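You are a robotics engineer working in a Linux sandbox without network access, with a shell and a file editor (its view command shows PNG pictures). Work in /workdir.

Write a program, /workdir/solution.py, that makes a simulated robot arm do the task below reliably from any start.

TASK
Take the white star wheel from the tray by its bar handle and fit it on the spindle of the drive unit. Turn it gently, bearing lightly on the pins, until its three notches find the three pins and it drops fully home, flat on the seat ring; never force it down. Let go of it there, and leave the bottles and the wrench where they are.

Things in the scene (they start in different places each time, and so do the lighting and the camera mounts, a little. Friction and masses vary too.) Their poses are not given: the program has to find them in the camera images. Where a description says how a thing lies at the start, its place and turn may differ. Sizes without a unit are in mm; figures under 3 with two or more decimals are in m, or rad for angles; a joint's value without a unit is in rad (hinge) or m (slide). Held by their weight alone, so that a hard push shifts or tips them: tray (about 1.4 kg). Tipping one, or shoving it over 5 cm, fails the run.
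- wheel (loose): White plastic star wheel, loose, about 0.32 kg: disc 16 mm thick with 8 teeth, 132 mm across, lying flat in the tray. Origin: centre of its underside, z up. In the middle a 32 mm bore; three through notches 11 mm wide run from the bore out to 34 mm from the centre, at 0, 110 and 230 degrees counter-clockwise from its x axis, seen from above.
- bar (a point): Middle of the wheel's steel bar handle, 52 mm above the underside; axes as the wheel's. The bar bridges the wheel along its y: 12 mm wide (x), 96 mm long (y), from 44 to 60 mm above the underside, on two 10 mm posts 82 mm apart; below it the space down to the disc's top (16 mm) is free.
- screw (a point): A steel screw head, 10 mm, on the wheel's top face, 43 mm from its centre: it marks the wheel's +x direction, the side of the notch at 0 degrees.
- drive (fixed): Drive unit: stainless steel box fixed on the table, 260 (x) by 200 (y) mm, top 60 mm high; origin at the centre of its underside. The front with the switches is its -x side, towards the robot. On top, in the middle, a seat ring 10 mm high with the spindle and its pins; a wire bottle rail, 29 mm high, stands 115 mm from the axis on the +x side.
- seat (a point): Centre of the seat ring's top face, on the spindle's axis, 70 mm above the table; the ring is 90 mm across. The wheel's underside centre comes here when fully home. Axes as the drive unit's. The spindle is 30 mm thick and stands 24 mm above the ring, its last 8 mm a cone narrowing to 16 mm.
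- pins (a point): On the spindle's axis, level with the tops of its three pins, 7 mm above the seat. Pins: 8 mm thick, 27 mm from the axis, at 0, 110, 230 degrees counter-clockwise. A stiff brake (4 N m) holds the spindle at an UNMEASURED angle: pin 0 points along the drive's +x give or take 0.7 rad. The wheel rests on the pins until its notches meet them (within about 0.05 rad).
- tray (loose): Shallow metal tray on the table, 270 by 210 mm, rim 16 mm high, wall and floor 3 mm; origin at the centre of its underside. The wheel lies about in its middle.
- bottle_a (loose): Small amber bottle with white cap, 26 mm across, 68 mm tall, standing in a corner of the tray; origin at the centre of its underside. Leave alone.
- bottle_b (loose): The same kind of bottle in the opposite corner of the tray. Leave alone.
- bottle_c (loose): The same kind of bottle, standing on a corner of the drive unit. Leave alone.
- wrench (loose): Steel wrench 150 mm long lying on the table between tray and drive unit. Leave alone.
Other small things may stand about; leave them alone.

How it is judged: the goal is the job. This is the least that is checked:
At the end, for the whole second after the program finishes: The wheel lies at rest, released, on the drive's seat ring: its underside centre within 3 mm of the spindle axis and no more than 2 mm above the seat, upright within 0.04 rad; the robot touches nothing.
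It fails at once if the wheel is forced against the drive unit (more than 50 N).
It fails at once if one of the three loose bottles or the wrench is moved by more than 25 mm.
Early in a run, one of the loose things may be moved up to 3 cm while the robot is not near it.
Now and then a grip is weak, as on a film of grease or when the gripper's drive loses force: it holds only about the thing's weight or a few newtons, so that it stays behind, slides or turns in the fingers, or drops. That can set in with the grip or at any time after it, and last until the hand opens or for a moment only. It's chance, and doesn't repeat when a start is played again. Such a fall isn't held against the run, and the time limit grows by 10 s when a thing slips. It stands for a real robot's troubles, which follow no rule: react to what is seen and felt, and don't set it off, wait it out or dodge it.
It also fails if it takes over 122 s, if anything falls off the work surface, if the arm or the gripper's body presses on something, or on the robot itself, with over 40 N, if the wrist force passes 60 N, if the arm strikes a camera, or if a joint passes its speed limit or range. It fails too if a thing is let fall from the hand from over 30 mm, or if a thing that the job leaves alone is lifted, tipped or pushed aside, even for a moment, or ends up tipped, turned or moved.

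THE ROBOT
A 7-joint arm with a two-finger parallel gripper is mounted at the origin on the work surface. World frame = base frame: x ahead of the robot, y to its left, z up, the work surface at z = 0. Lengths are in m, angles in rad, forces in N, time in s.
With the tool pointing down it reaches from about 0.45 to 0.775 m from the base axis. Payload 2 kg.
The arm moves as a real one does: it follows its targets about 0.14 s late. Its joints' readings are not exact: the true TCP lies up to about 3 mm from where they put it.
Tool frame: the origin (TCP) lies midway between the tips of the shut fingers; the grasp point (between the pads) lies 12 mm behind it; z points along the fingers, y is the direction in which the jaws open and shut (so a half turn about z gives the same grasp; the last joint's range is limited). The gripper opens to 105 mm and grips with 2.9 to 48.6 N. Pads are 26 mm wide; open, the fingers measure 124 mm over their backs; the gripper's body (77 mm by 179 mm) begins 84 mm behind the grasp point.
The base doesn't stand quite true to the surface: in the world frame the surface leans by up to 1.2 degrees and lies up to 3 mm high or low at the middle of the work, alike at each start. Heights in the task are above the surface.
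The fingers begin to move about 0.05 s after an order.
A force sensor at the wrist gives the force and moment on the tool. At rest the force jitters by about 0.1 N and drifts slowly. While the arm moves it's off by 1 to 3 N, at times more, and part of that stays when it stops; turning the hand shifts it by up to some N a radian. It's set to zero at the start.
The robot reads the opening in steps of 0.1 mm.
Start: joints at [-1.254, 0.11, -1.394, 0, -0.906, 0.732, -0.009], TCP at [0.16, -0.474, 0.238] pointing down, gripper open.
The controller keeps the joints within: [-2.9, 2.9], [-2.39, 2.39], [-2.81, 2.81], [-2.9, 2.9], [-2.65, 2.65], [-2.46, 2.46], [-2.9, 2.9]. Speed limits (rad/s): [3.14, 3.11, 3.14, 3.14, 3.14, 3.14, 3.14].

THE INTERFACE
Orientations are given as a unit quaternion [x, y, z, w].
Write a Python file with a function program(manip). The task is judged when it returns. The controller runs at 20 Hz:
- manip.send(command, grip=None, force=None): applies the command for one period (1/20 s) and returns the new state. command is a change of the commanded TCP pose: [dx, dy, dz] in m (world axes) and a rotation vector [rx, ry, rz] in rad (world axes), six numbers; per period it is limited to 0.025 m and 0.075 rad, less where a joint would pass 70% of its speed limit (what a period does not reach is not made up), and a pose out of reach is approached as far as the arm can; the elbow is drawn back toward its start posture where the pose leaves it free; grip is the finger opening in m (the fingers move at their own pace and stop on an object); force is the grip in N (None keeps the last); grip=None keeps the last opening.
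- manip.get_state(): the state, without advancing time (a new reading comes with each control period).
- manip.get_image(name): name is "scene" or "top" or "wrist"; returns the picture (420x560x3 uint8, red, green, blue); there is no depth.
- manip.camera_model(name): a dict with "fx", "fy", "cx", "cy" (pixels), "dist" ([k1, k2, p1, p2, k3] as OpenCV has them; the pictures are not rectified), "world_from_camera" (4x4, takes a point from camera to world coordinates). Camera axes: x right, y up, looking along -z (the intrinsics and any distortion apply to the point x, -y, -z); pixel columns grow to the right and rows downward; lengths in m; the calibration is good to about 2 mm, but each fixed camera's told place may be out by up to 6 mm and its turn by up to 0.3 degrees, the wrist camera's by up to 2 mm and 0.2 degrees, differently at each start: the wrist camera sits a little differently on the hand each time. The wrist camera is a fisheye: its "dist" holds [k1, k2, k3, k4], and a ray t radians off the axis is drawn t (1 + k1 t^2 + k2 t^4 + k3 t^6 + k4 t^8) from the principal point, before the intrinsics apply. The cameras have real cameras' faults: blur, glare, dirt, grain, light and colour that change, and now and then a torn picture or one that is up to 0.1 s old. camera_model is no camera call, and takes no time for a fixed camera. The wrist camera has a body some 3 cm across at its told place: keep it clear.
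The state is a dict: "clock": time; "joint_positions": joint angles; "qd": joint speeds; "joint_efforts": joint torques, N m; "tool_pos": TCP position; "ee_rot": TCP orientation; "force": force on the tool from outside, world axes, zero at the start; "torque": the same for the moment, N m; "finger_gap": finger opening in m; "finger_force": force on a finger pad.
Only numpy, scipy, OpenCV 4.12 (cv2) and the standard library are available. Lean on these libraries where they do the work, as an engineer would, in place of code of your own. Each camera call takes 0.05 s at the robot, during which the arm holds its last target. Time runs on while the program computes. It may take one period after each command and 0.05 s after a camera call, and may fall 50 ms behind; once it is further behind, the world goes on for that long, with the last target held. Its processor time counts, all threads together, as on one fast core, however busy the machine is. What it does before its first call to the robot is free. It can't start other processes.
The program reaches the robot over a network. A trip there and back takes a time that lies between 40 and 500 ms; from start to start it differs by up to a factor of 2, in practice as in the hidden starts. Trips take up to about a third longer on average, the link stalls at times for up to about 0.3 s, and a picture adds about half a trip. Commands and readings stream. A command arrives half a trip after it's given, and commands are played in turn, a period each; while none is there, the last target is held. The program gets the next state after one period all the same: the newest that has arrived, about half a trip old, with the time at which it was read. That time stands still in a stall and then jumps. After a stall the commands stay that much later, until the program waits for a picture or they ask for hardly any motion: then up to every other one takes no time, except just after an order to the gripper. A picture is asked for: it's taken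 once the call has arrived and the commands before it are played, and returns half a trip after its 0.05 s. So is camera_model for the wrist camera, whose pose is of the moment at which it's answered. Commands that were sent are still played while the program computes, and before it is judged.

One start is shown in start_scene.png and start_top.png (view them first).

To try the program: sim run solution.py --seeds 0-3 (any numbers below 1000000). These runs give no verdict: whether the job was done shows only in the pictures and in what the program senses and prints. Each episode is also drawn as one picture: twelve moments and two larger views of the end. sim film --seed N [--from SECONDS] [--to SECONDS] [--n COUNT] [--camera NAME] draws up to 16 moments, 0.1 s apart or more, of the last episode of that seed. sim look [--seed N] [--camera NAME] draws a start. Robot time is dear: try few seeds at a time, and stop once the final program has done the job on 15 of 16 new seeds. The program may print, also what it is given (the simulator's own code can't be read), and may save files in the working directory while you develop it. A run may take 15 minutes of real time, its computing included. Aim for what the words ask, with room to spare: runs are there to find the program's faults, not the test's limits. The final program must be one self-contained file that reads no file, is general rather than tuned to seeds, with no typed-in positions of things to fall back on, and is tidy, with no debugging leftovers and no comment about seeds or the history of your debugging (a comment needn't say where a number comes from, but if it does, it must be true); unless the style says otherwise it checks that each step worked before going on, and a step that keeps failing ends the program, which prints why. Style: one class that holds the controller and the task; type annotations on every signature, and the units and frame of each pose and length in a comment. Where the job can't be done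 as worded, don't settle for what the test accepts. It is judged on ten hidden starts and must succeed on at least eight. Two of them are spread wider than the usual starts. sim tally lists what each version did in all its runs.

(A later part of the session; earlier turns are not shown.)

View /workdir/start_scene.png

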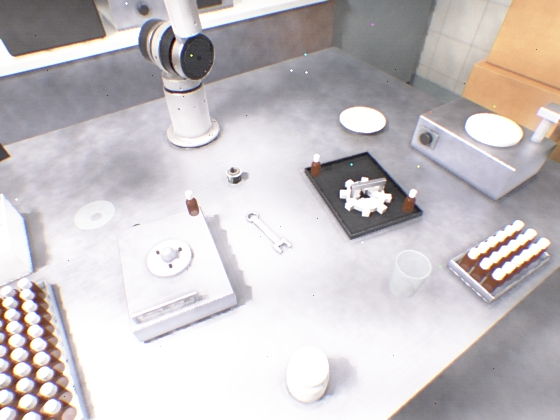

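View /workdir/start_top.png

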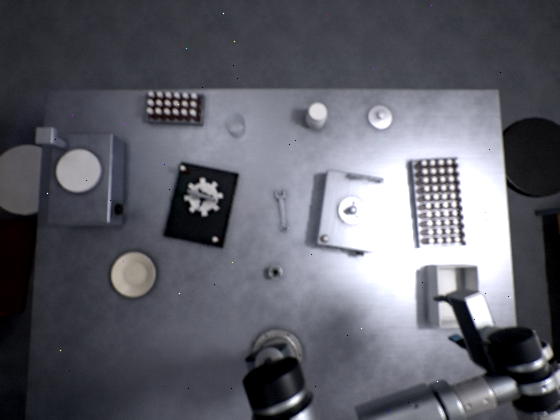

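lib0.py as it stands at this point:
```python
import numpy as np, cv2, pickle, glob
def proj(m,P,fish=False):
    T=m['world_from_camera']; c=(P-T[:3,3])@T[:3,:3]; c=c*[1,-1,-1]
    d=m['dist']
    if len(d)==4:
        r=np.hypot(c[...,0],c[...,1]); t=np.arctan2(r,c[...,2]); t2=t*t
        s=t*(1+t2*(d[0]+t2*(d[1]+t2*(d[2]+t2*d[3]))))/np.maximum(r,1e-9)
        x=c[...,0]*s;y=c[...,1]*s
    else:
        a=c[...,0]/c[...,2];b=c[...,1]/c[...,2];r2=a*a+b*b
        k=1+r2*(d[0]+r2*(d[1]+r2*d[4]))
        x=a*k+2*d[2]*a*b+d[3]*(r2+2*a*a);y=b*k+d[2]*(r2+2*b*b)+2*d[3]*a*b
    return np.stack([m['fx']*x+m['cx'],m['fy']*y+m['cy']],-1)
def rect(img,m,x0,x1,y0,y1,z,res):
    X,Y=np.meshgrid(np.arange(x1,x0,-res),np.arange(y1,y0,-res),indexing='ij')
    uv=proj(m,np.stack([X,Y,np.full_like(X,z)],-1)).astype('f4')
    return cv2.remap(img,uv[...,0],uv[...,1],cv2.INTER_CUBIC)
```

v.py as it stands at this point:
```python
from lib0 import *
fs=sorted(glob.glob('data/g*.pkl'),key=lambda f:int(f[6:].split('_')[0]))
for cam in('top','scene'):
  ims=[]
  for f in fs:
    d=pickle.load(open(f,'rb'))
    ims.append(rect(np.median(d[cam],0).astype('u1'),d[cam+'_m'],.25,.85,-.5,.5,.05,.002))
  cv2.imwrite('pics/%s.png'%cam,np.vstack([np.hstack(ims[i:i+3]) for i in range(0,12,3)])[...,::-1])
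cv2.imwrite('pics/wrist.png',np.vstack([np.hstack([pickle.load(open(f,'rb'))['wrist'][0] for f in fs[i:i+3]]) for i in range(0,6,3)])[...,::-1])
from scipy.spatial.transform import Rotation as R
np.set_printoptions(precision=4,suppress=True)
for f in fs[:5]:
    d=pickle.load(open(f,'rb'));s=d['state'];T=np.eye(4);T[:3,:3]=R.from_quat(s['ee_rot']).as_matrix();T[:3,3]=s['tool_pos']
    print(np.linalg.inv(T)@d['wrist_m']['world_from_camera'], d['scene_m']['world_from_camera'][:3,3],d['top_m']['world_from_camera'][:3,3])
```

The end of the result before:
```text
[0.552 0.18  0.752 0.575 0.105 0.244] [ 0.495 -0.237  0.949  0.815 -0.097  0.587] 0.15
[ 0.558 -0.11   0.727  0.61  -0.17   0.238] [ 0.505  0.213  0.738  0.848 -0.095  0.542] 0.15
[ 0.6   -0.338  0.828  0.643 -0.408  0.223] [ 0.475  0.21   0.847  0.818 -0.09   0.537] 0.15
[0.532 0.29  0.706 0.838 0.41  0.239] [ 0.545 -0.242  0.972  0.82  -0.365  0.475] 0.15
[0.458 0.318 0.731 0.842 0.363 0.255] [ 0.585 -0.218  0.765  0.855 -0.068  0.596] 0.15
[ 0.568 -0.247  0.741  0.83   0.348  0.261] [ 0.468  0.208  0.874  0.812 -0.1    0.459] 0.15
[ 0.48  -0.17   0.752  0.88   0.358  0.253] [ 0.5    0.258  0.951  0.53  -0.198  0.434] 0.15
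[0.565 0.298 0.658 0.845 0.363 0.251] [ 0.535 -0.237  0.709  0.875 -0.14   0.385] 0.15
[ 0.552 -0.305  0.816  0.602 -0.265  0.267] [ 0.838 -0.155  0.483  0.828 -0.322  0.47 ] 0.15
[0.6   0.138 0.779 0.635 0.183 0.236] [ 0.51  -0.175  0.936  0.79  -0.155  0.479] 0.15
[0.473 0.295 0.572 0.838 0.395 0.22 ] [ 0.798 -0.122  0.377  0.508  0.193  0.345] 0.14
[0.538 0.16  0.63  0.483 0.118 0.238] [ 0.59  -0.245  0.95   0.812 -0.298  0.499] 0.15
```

```bash
cd /workdir; (cat lib0.py; grep -v 'from lib0' coarse.py | sed '/^if __name__/,$d'; cat <<'E'
import os
from scipy.spatial.transform import Rotation as R
def down(yaw): return R.from_euler('z',yaw)*R.from_euler('x',np.pi)
class A:
    def __init__(s,m):
        s.m=m;s.s=m.get_state();s.p=s.s['tool_pos'].copy();s.R=R.from_quat(s.s['ee_rot']);s.log=[]
        x=s.R.as_matrix()[:,0];s.yaw=np.arctan2(x[1],x[0])
    def step(s,p,yaw):
        Rn=down(yaw)
        s.s=s.m.send(np.r_[p-s.p,(Rn*s.R.inv()).as_rotvec()]);s.p=p;s.R=Rn;s.yaw=yaw;s.log.append((p,yaw,s.s))
    def go(s,p,yaw):
        a=np.array([np.hypot(*s.p[:2]),np.arctan2(s.p[1],s.p[0]),s.p[2],s.yaw]);b=np.array([np.hypot(*p[:2]),np.arctan2(p[1],p[0]),p[2],yaw]);d=b-a
        L=np.linalg.norm([d[0],d[1]*.6,d[2]]);n=int(max(L/.018*1.57,abs(d[3])/.065*1.57,8))
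        for i in range(1,n+1):
            q=a+d*(1-np.cos(np.pi*i/n))/2;s.step(np.array([q[0]*np.cos(q[1]),q[0]*np.sin(q[1]),q[2]]),q[3])
        for i in range(12):s.step(s.p,s.yaw)
def program(m):
    np.set_printoptions(precision=4,suppress=True)
    a=A(m);d={}
    for n in('top','scene'): d[n+'_m']=m.camera_model(n);d[n]=[m.get_image(n)]
    w,r=find(d);d['views']=[]
    for nm,c,z in(('ring',r[0],.07),('wheel',w[0],.02)):
        az=np.arctan2(c[1],c[0])
        for rel,h in(((-1.3,.1),(1.3,.1)) if nm=='ring' else((1.3,.11),(0,.11),(-1.3,.11))):
            yaw=az+np.pi+rel
            p=np.r_[c[:2]+.062*np.array([np.cos(yaw),np.sin(yaw)]),z+h]
            if len(d['views'])==0: a.go(np.r_[p[:2],.24],yaw)
            if nm=='wheel': p[2]=max(p[2],.15)
            a.go(p,yaw)
            img=m.get_image('wrist');cm=m.camera_model('wrist');a.step(a.p,a.yaw)
            d['views'].append((nm,c,img,cm,a.s))
            print(nm,a.s['clock'],p,a.s['tool_pos']-p,(R.from_quat(a.s['ee_rot'])*a.R.inv()).as_rotvec(),a.s['joint_positions'],a.s['force'])
    d['log']=a.log
    pickle.dump(d,open('/workdir/data/v_%.3f_%.3f.pkl'%tuple(w[0][:2]),'wb'))
E
) > views.py; sim run views.py --seeds 0-3
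```

```text
seed 0: ran (21.27 s, 0.14 s of it while the program computed)
  peaks (forces smoothed over 0.04 s; joint_speed as a share of its limit): {'wrist_N': 1.6, 'joint_speed': 0.45}
  printed:
    ring 5.6667 [ 0.5541 -0.1812  0.17  ] [ 0.0003 -0.0001  0.0006] [-0.0013  0.      0.0003] [-0.3227  0.3534 -1.2727 -0.0013 -0.7969  0.7182  1.3958] [ 0.8792 -0.467   0.2403]
    ring 10.125 [ 0.5056 -0.2903  0.17  ] [-0.0004 -0.0001 -0.0001] [ 0.0012 -0.0002  0.    ] [-0.5303  0.3534 -1.2738  0.0011 -0.7986  0.7161 -1.4117] [-2.6512 -3.0492 -0.066 ]
    wheel 13.9083 [0.5465 0.2296 0.15  ] [-0.0001 -0.      0.0006] [0.0014 0.0003 0.0005] [ 0.3893  0.3899 -1.2722  0.0014 -0.7796  0.6996 -1.41  ] [-1.1072 -4.5992  0.18  ]
    wheel 16.825 [0.4781 0.2603 0.15  ] [-0.0002  0.0004  0.0006] [ 0.0019 -0.0007 -0.    ] [ 0.4903  0.2638 -1.4247  0.0014 -0.8133  0.6382 -0.0086] [-2.7769 -2.1734 -0.0128]
    wheel 19.7167 [0.4894 0.3345 0.15  ] [-0.     -0.0002  0.0006] [-0.0009 -0.0008 -0.0001] [ 0.5926  0.3899 -1.2722 -0.0012 -0.7799  0.6995  1.3941] [-1.1198  0.0423  0.1977]
seed 1: ran (22.41 s, 0.14 s of it while the program computed)
  peaks (forces smoothed over 0.04 s; joint_speed as a share of its limit): {'wrist_N': 1.59, 'joint_speed': 0.45}
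  printed:
    ring 7.775 [0.4665 0.2611 0.17  ] [-0.0001  0.      0.0004] [-0.0012 -0.0005  0.0004] [ 0.5031  0.2277 -1.4209 -0.0013 -0.8337  0.6594  1.4045] [0.4151 0.4828 0.1767]
    ring 12.2167 [0.5129 0.151  0.17  ] [-0.0001 -0.0004 -0.0002] [ 0.0013  0.0004 -0.    ] [ 0.2764  0.2277 -1.4223  0.0013 -0.8337  0.658  -1.422 ] [-1.357   2.7254 -0.0318]
    wheel 15.05 [ 0.5297 -0.1654  0.15  ] [ 0.0001 -0.0001  0.0006] [ 0.0012 -0.0007  0.0003] [-0.3119  0.2923 -1.3913  0.0014 -0.8055  0.6523 -1.4176] [-0.921   3.2733 -0.034 ]
    wheel 18.0083 [ 0.4967 -0.098   0.15  ] [0.0003 0.0003 0.0006] [ 0.001  -0.0019 -0.0002] [-0.2041  0.1665 -1.5346  0.0014 -0.8392  0.5996 -0.0092] [0.7917 1.6891 0.015 ]
    wheel 20.8417 [ 0.5528 -0.0482  0.15  ] [ 0.     -0.0001  0.0006] [-0.0012  0.      0.    ] [-0.0943  0.2922 -1.3914 -0.0012 -0.8053  0.6526  1.4006] [-0.3602 -0.2791  0.0808]
seed 2: ran (20.6 s, 0.14 s of it while the program computed)
  peaks (forces smoothed over 0.04 s; joint_speed as a share of its limit): {'wrist_N': 1.6, 'joint_speed': 0.45}
  printed:
    ring 5.425 [ 0.5059 -0.1765  0.17  ] [ 0.0002 -0.      0.0004] [-0.0012  0.0005  0.0003] [-0.3429  0.2312 -1.4169 -0.0013 -0.8327  0.6609  1.4043] [-0.1298 -0.2773  0.1031]
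    ring 9.9417 [ 0.4542 -0.2842  0.17  ] [-0.0001 -0.0002 -0.0002] [ 0.0011 -0.0006  0.    ] [-0.5689  0.2312 -1.4182  0.0013 -0.8327  0.6594 -1.4216] [-0.6132  0.4248  0.197 ]
    wheel 13.2333 [0.5552 0.1181 0.15  ] [-0.0001 -0.0001  0.0006] [0.0013 0.0001 0.0004] [ 0.2006  0.3248 -1.3523  0.0014 -0.7969  0.6674 -1.415 ] [-0.9964  0.4782 -0.0355]
    wheel 16.1167 [0.4935 0.1608 0.15  ] [-0.0001  0.0004  0.0006] [ 0.0017 -0.001  -0.0001] [ 0.306   0.1991 -1.4986  0.0014 -0.8305  0.612  -0.009 ] [-0.2229  0.7326  0.4225]
    wheel 18.9333 [0.5182 0.2317 0.15  ] [-0.     -0.0002  0.0006] [-0.0011 -0.0006 -0.0001] [ 0.4131  0.3248 -1.3525 -0.0013 -0.797   0.6673  1.3983] [-0.0927  0.3158  0.169 ]
seed 3: ran (24.12 s, 0.14 s of it while the program computed)
  peaks (forces smoothed over 0.04 s; joint_speed as a share of its limit): {'wrist_N': 1.59, 'joint_speed': 0.45}
  printed:
    ring 8.05 [0.4357 0.2579 0.17  ] [-0.0002 -0.      0.0004] [-0.0013 -0.0004  0.0004] [ 0.5269  0.1545 -1.5018 -0.0013 -0.8548  0.6308  1.4103] [-0.1362 -0.118  -0.2146]
    ring 12.6083 [0.484  0.1487 0.17  ] [-0.0001 -0.0004 -0.0002] [ 0.0012  0.0006 -0.    ] [ 0.2875  0.1545 -1.5033  0.0013 -0.854   0.63   -1.4289] [-0.7674 -0.466  -0.4337]
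    wheel 16.4833 [ 0.5563 -0.3814  0.15  ] [ 0.0003 -0.      0.0007] [ 0.0009 -0.0013  0.0004] [-0.6084  0.6126 -0.9789  0.0015 -0.713   0.8367 -1.3964] [-0.338  -0.1675  0.0122]
    wheel 19.4833 [ 0.546  -0.3071  0.15  ] [0.0002 0.     0.0006] [-0.     -0.0016 -0.0001] [-0.5198  0.478  -1.1601  0.0008 -0.7517  0.7504 -0.0074] [-0.2336 -0.3036 -0.4397]
    wheel 22.5583 [ 0.6148 -0.2773  0.15  ] [ 0.0001 -0.0002  0.0006] [-0.0014  0.0005  0.0001] [-0.4297  0.6126 -0.9792 -0.0015 -0.7123  0.8373  1.3827] [ 0.166  -0.2696  0.0166]
seed 0 drawn, picture: /workdir/pics/film_16_0.png
seed 1 drawn, picture: /workdir/pics/film_16_1.png
seed 2 drawn, picture: /workdir/pics/film_16_2.png
seed 3 drawn, picture: /workdir/pics/film_16_3.png
4 run
```

```bash
cd /workdir; cat > v.py <<'E'
from lib0 import *
fs=sorted(glob.glob('data/v_*.pkl'))
rows=[];raw=[]
for f in fs:
    d=pickle.load(open(f,'rb'));r=[]
    for nm,c,img,cm,s in d['views']:
        r.append(rect(img,cm,c[0]-.085,c[0]+.0849,c[1]-.085,c[1]+.0849,.07 if nm=='ring' else .019,.0005))
    rows.append(np.hstack(r));raw.append(np.hstack([d['views'][i][2] for i in(0,2,3)]))
cv2.imwrite('pics/a.png',np.vstack(rows)[...,::-1]);cv2.imwrite('pics/b.png',np.vstack(raw[:3])[...,::-1])
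E
python3 v.py
```

View /workdir/pics/a.png

View /workdir/pics/b.png

View /workdir/pics/film_16_0.png

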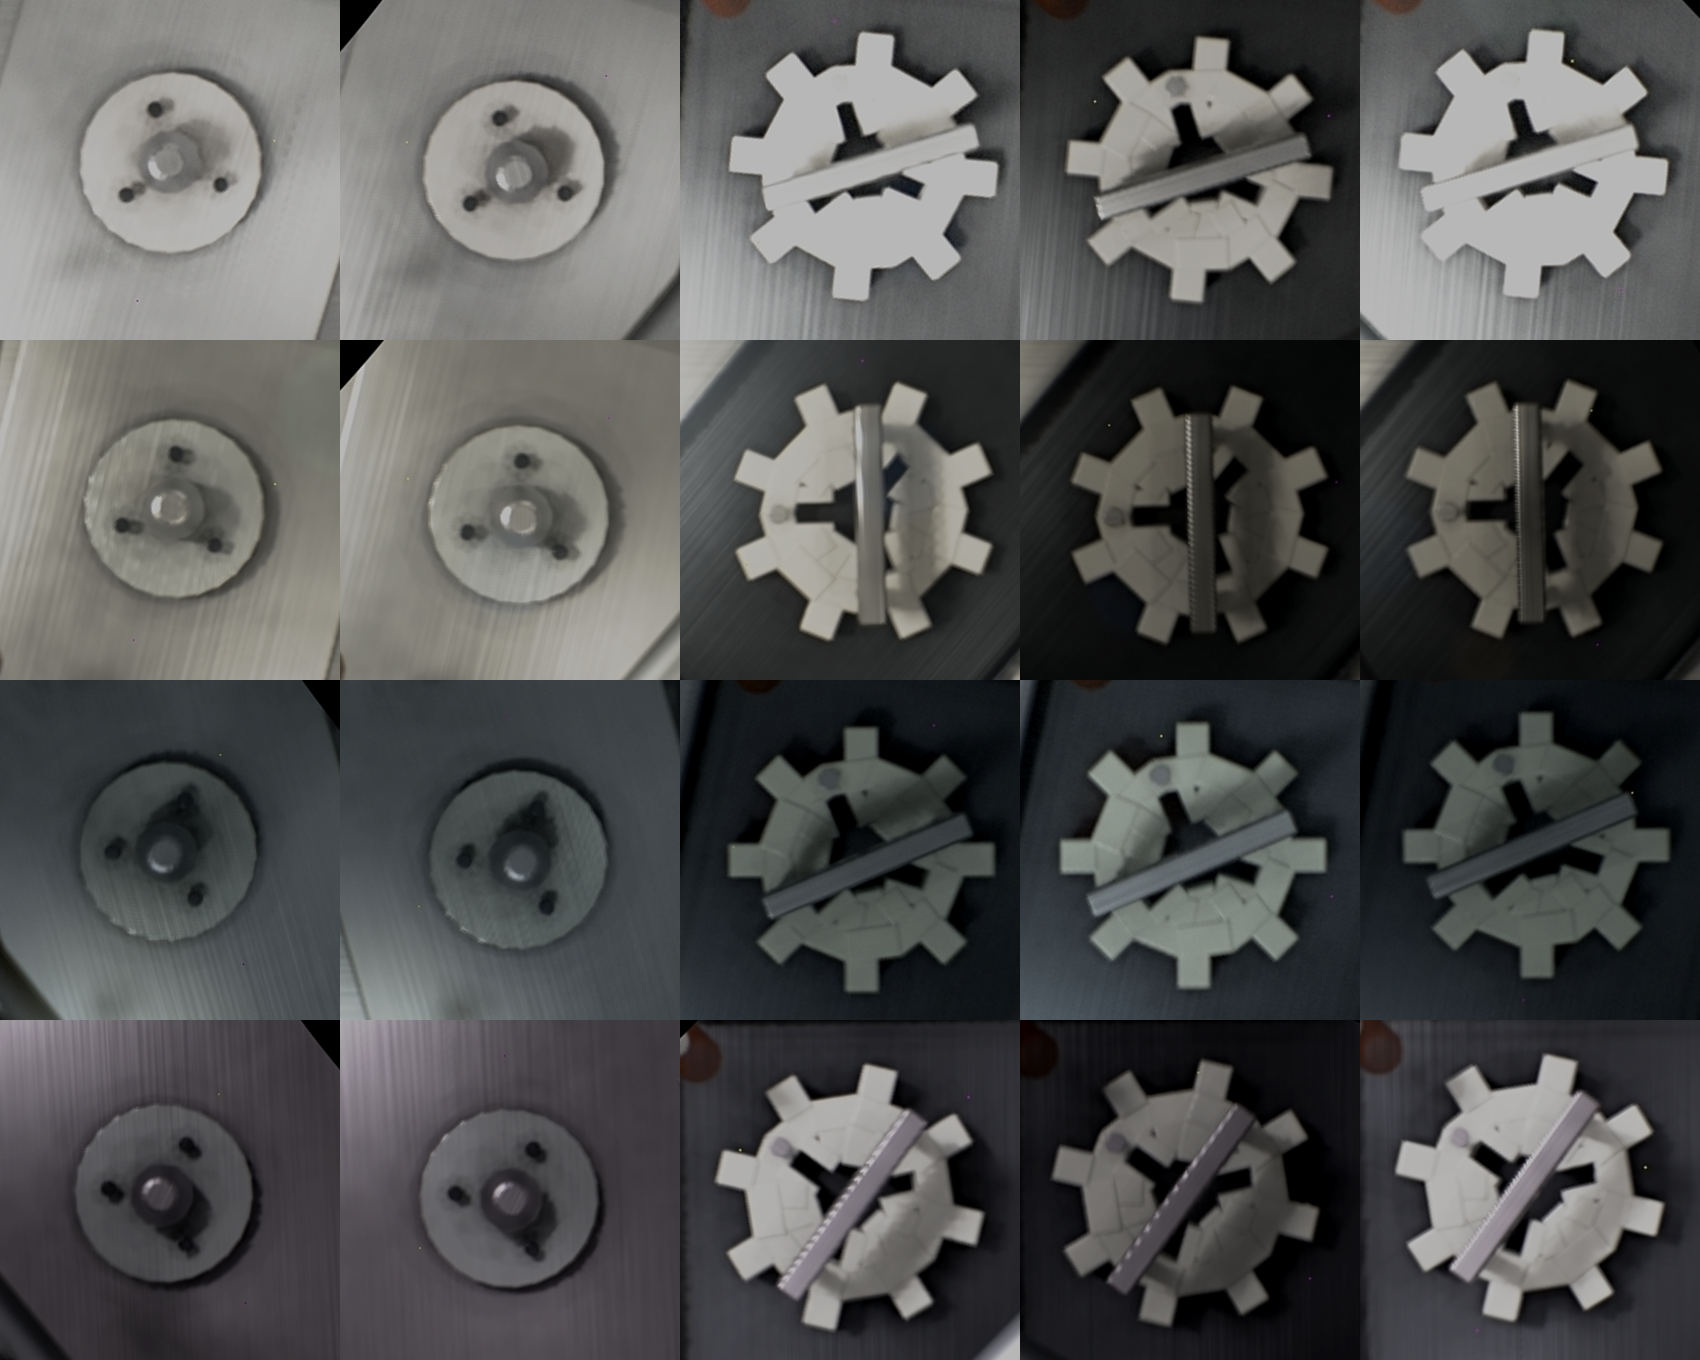

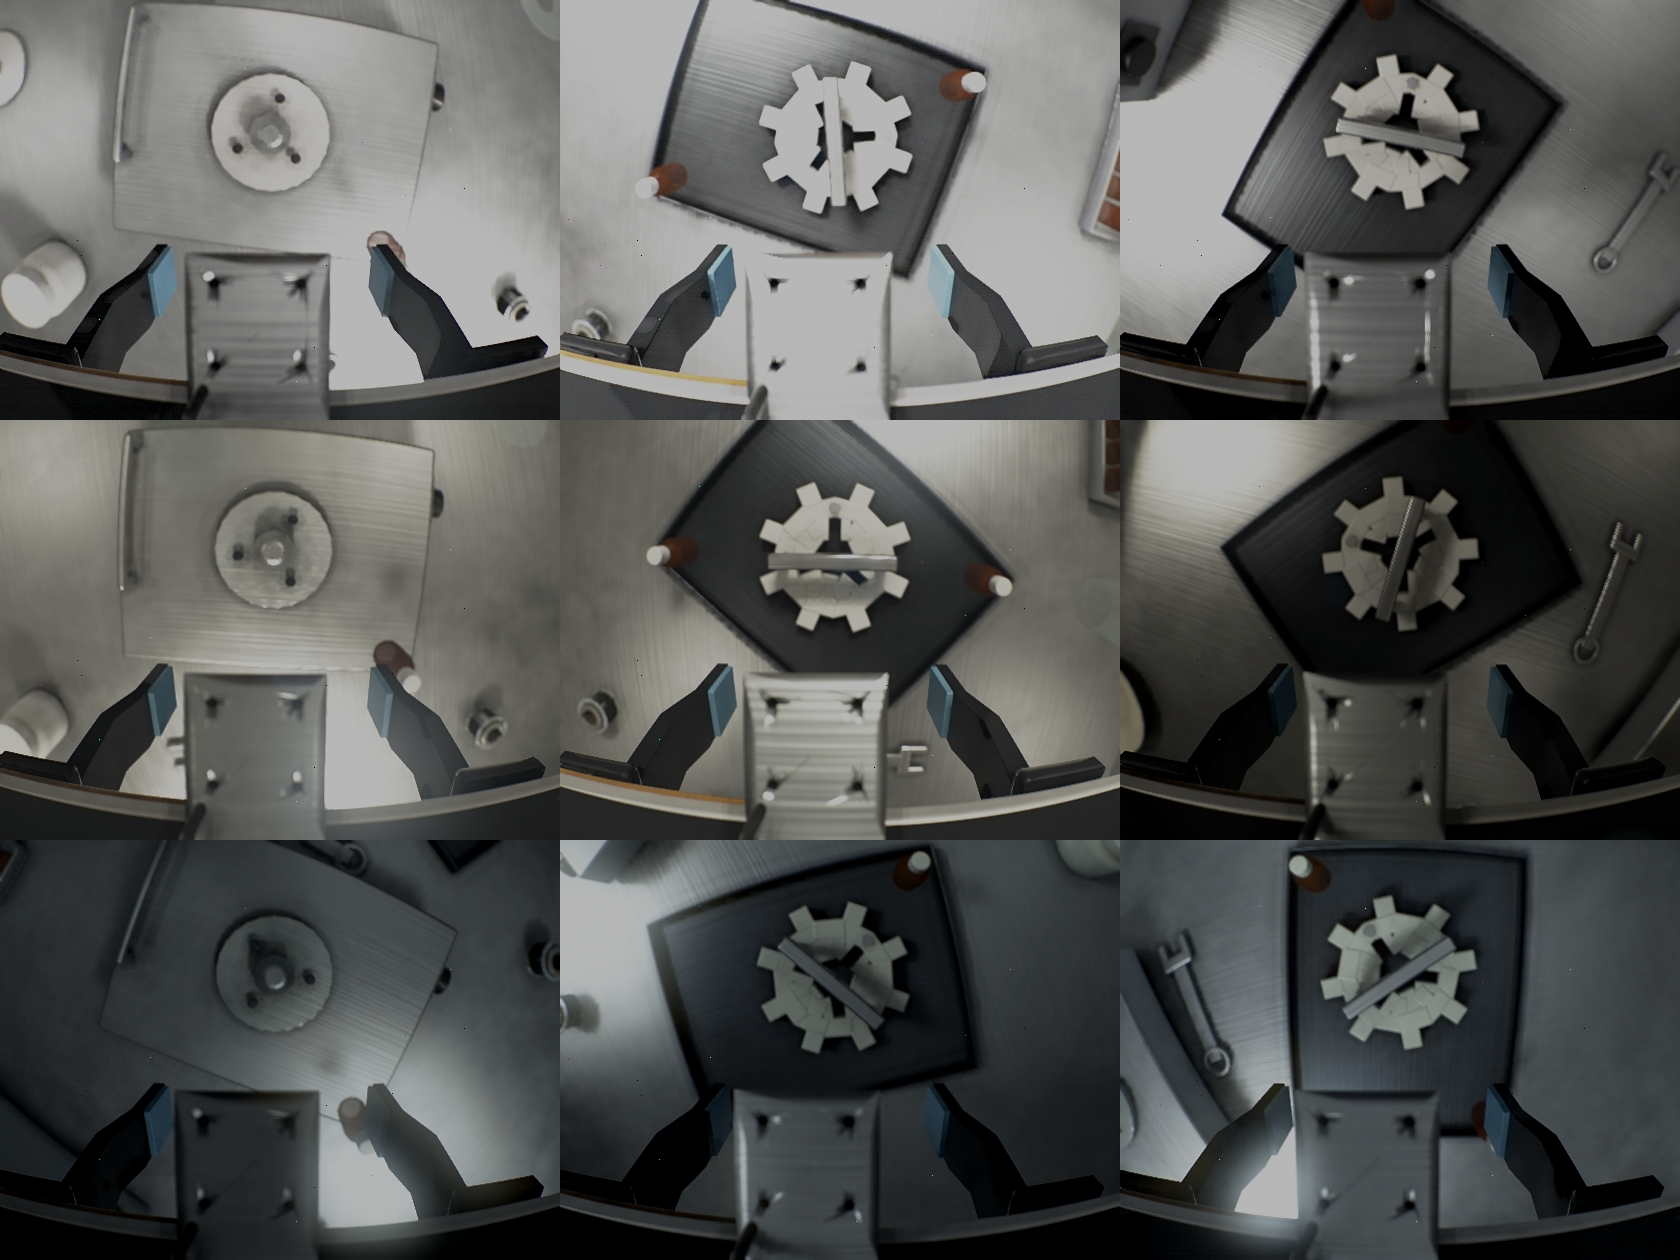

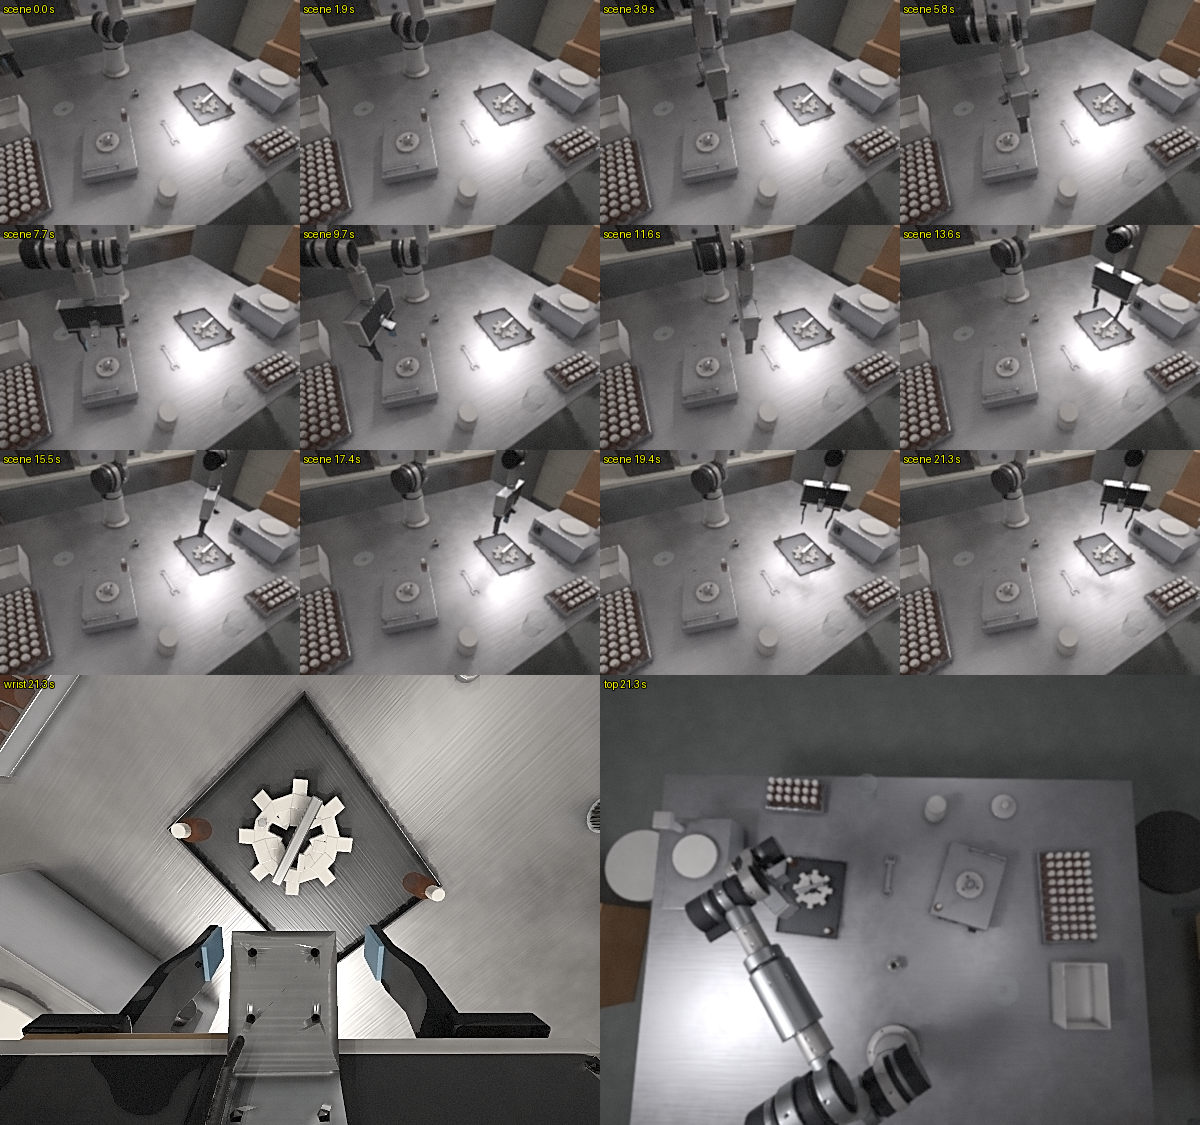

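```bash
cd /workdir; python3 -c "import matplotlib;print(matplotlib.__version__)"; cat > v.py <<'E'
from lib0 import *
np.set_printoptions(precision=4,suppress=True,linewidth=200)
d=pickle.load(open(sorted(glob.glob('data/v_*.pkl'))[1],'rb'))
for p,y,s in d['log'][30:130:2]: print(round(s['clock'],2),p,(s['tool_pos']-p).round(4),s['force'].round(2),s['torque'].round(3))
from scipy.spatial.transform import Rotation as R
for nm,c,img,cm,s in d['views']:
    T=np.eye(4);T[:3,:3]=R.from_quat(s['ee_rot']).as_matrix();T[:3,3]=s['tool_pos']
    print((np.linalg.inv(T)@cm['world_from_camera'])[:3].ravel())
E
python3 v.py
```

```text
2.35 [ 0.4427 -0.2849  0.2394] [-0.0826 -0.0851 -0.0001] [0.09 0.61 0.21] [-0.014 -0.019 -0.009]
2.46 [ 0.4584 -0.2628  0.2396] [-0.0731 -0.0846 -0.0001] [-0.93 -1.16 -0.54] [-0.01  -0.014 -0.012]
2.55 [ 0.4718 -0.2421  0.2397] [-0.0663 -0.0851 -0.0001] [-1.08 -0.8   0.93] [ 0.003 -0.022 -0.005]
2.67 [ 0.4827 -0.2234  0.2398] [-0.0541 -0.0774 -0.    ] [-1.25 -0.04 -0.89] [-0.002 -0.02  -0.002]
2.76 [ 0.4914 -0.2072  0.2399] [-0.0467 -0.073   0.    ] [ 0.25  1.35 -1.94] [ 0.002 -0.015 -0.002]
2.86 [ 0.4979 -0.1941  0.2399] [-0.0379 -0.0644  0.0001] [-0.61  0.39 -0.51] [ 0.032 -0.017 -0.007]
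2.95 [ 0.5024 -0.1844  0.24  ] [-0.0306 -0.0554  0.0001] [-0.21 -0.71  0.41] [ 0.009 -0.019 -0.008]
3.02 [ 0.505  -0.1785  0.24  ] [-0.0259 -0.0488  0.0002] [ 0.29 -0.56 -0.17] [ 0.022 -0.023  0.001]
3.16 [ 0.5059 -0.1765  0.24  ] [-0.0145 -0.0278  0.0003] [ 0.29 -0.63  0.75] [ 0.033 -0.023 -0.021]
3.27 [ 0.5059 -0.1765  0.24  ] [-0.008  -0.0145  0.0004] [-0.39 -0.37 -0.31] [ 0.027 -0.017 -0.005]
3.37 [ 0.5059 -0.1765  0.24  ] [-0.0039 -0.0058  0.0005] [-0.25 -0.39  0.22] [ 0.037 -0.022 -0.001]
3.45 [ 0.5059 -0.1765  0.24  ] [-0.0016 -0.0017  0.0006] [-0.41  0.27  0.05] [ 0.021 -0.022 -0.014]
3.55 [ 0.5059 -0.1765  0.24  ] [-0.0004 -0.      0.0006] [ 0.07 -0.37  0.16] [ 0.02  -0.024 -0.011]
3.67 [ 0.5059 -0.1765  0.24  ] [-0.0001  0.      0.0005] [-0.02 -0.61  0.34] [-0.002 -0.004 -0.019]
3.77 [ 0.5059 -0.1765  0.24  ] [-0.     -0.      0.0005] [-0.42 -0.41  0.17] [ 0.001 -0.006 -0.007]
3.87 [ 0.5059 -0.1765  0.2297] [ 0.     -0.      0.0108] [-0.11 -0.61  0.36] [-0.004 -0.013 -0.012]
3.96 [ 0.5059 -0.1765  0.205 ] [-0.0001 -0.0004  0.0356] [-0.15 -0.46  0.11] [-0.009 -0.006 -0.009]
4.06 [ 0.5059 -0.1765  0.1803] [-0.0001 -0.0006  0.0603] [-0.05 -0.42  0.14] [ 0.014 -0.006 -0.01 ]
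4.13 [ 0.5059 -0.1765  0.17  ] [ 0.0003 -0.0007  0.0705] [-0.51 -0.41  0.5 ] [ 0.008 -0.001 -0.018]
4.23 [ 0.5059 -0.1765  0.17  ] [ 0.0034 -0.0015  0.0627] [-0.02 -0.26  1.76] [-0.    -0.032  0.002]
4.36 [ 0.5059 -0.1765  0.17  ] [ 0.0024 -0.0008  0.0336] [-1.56 -0.75 -0.86] [ 0.006 -0.012 -0.001]
4.47 [ 0.5059 -0.1765  0.17  ] [ 0.0005 -0.0001  0.0108] [-0.96  0.81 -0.9 ] [ 0.012 -0.002  0.   ]
4.56 [ 0.5059 -0.1765  0.17  ] [-0.0001  0.0001  0.0031] [ 0.02 -0.13 -0.75] [ 0.001  0.003 -0.006]
4.65 [ 0.5059 -0.1765  0.17  ] [ 0.0007 -0.0002  0.0021] [ 0.13 -0.63  0.13] [ 0.003 -0.018 -0.016]
4.77 [ 0.5059 -0.1765  0.17  ] [ 0.0009 -0.0003  0.0016] [ 0.01 -0.12  0.11] [ 0.004 -0.01   0.004]
5.48 [ 0.5059 -0.1765  0.17  ] [0.0002 0.     0.0004] [-0.14  0.02  0.09] [ 0.009 -0.012 -0.009]
5.58 [ 0.5057 -0.1771  0.17  ] [0.0004 0.0006 0.0004] [-0.28 -0.21  0.39] [-0.003 -0.017 -0.004]
5.68 [ 0.5053 -0.1783  0.17  ] [0.0008 0.0018 0.0004] [-0.13 -0.53  0.14] [ 0.001 -0.006 -0.004]
5.78 [ 0.5047 -0.18    0.17  ] [0.0014 0.0035 0.0004] [-0.21 -0.12  0.41] [ 0.006 -0.017 -0.002]
5.87 [ 0.5038 -0.1822  0.17  ] [0.0022 0.0057 0.0004] [-0.32 -0.85  0.15] [-0.001 -0.004 -0.   ]
5.97 [ 0.5028 -0.185   0.17  ] [0.0032 0.0085 0.0004] [-0.31 -0.04  0.01] [ 0.006 -0.003 -0.02 ]
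6.08 [ 0.5016 -0.1882  0.17  ] [0.0043 0.0115 0.0004] [-0.59 -0.18  0.7 ] [ 0.018 -0.006 -0.007]
6.18 [ 0.5002 -0.1919  0.17  ] [0.0051 0.0134 0.0003] [-0.3   0.45  0.03] [-0.004 -0.017  0.002]
6.28 [ 0.4986 -0.196   0.17  ] [0.0059 0.0154 0.0003] [-0.09 -1.33 -0.14] [ 0.02   0.002 -0.007]
6.35 [ 0.4969 -0.2005  0.17  ] [0.0069 0.0177 0.0003] [-0.24  1.37  0.08] [ 0.009 -0.007  0.   ]
6.47 [ 0.4949 -0.2052  0.17  ] [0.0075 0.0187 0.0002] [0.49 0.74 0.43] [0.003 0.003 0.006]
6.55 [ 0.4928 -0.2103  0.17  ] [0.0084 0.0207 0.0002] [ 0.99 -0.1  -0.42] [-0.008  0.011 -0.011]
6.68 [ 0.4905 -0.2155  0.17  ] [0.0086 0.0204 0.0001] [-0.16  0.3  -1.27] [ 0.009 -0.005 -0.005]
6.78 [ 0.4881 -0.2208  0.17  ] [0.0091 0.0212 0.    ] [ 0.76  0.23 -0.64] [-0.006 -0.004 -0.011]
6.84 [ 0.4856 -0.2263  0.17  ] [ 0.0106  0.024  -0.    ] [1.24 0.28 0.51] [-0.002  0.012 -0.006]
6.98 [ 0.4831 -0.2318  0.17  ] [ 0.0103  0.0226 -0.0001] [ 0.84 -0.42  0.74] [-0.002  0.015 -0.006]
7.08 [ 0.4804 -0.2372  0.17  ] [ 0.0106  0.0228 -0.0001] [0.09 0.68 0.59] [ 0.002  0.009 -0.002]
7.17 [ 0.4777 -0.2426  0.17  ] [ 0.0111  0.0232 -0.0002] [ 1.02  0.4  -0.09] [-0.001  0.002  0.012]
7.23 [ 0.475  -0.2478  0.17  ] [ 0.0123  0.0252 -0.0002] [0.   0.27 0.68] [-0.006  0.007  0.002]
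7.38 [ 0.4724 -0.2528  0.17  ] [ 0.0113  0.0223 -0.0002] [-0.5   0.67  0.73] [-0.     0.009  0.003]
7.47 [ 0.4698 -0.2576  0.17  ] [ 0.0112  0.0216 -0.0002] [ 0.42 -0.46  0.43] [-0.015  0.001  0.009]
7.56 [ 0.4673 -0.2621  0.17  ] [ 0.0115  0.0216 -0.0002] [1.07 0.49 0.51] [-0.017  0.006  0.013]
7.68 [ 0.4649 -0.2663  0.17  ] [ 0.0105  0.0191 -0.0002] [ 0.24 -0.49  0.47] [-0.014  0.011  0.01 ]
7.77 [ 0.4627 -0.2701  0.17  ] [ 0.0104  0.0187 -0.0002] [-1.33  1.04 -0.5 ] [-0.03   0.     0.005]
7.88 [ 0.4607 -0.2735  0.17  ] [ 0.0094  0.0165 -0.0002] [-0.86 -0.58  0.48] [-0.024 -0.004  0.017]
[ 0.0008 -0.9631 -0.2692 -0.079  -1.     -0.0007 -0.0004 -0.0039  0.0002  0.2692 -0.9631 -0.1773]
[ 0.0008 -0.9631 -0.2693 -0.0789 -1.     -0.0007 -0.0004 -0.0039  0.0002  0.2693 -0.9631 -0.1773]
[ 0.0008 -0.9631 -0.2692 -0.079  -1.     -0.0007 -0.0004 -0.0039  0.0002  0.2692 -0.9631 -0.1773]
[ 0.0008 -0.9631 -0.2692 -0.079  -1.     -0.0007 -0.0004 -0.0039  0.0002  0.2692 -0.9631 -0.1773]
[ 0.0008 -0.9631 -0.2693 -0.0789 -1.     -0.0007 -0.0004 -0.0039  0.0002  0.2693 -0.9631 -0.1773]
Traceback (most recent call last):
  File "<string>", line 1, in <module>
    import matplotlib;print(matplotlib.__version__)
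    ^^^^^^^^^^^^^^^^^
ModuleNotFoundError: No module named 'matplotlib'
```

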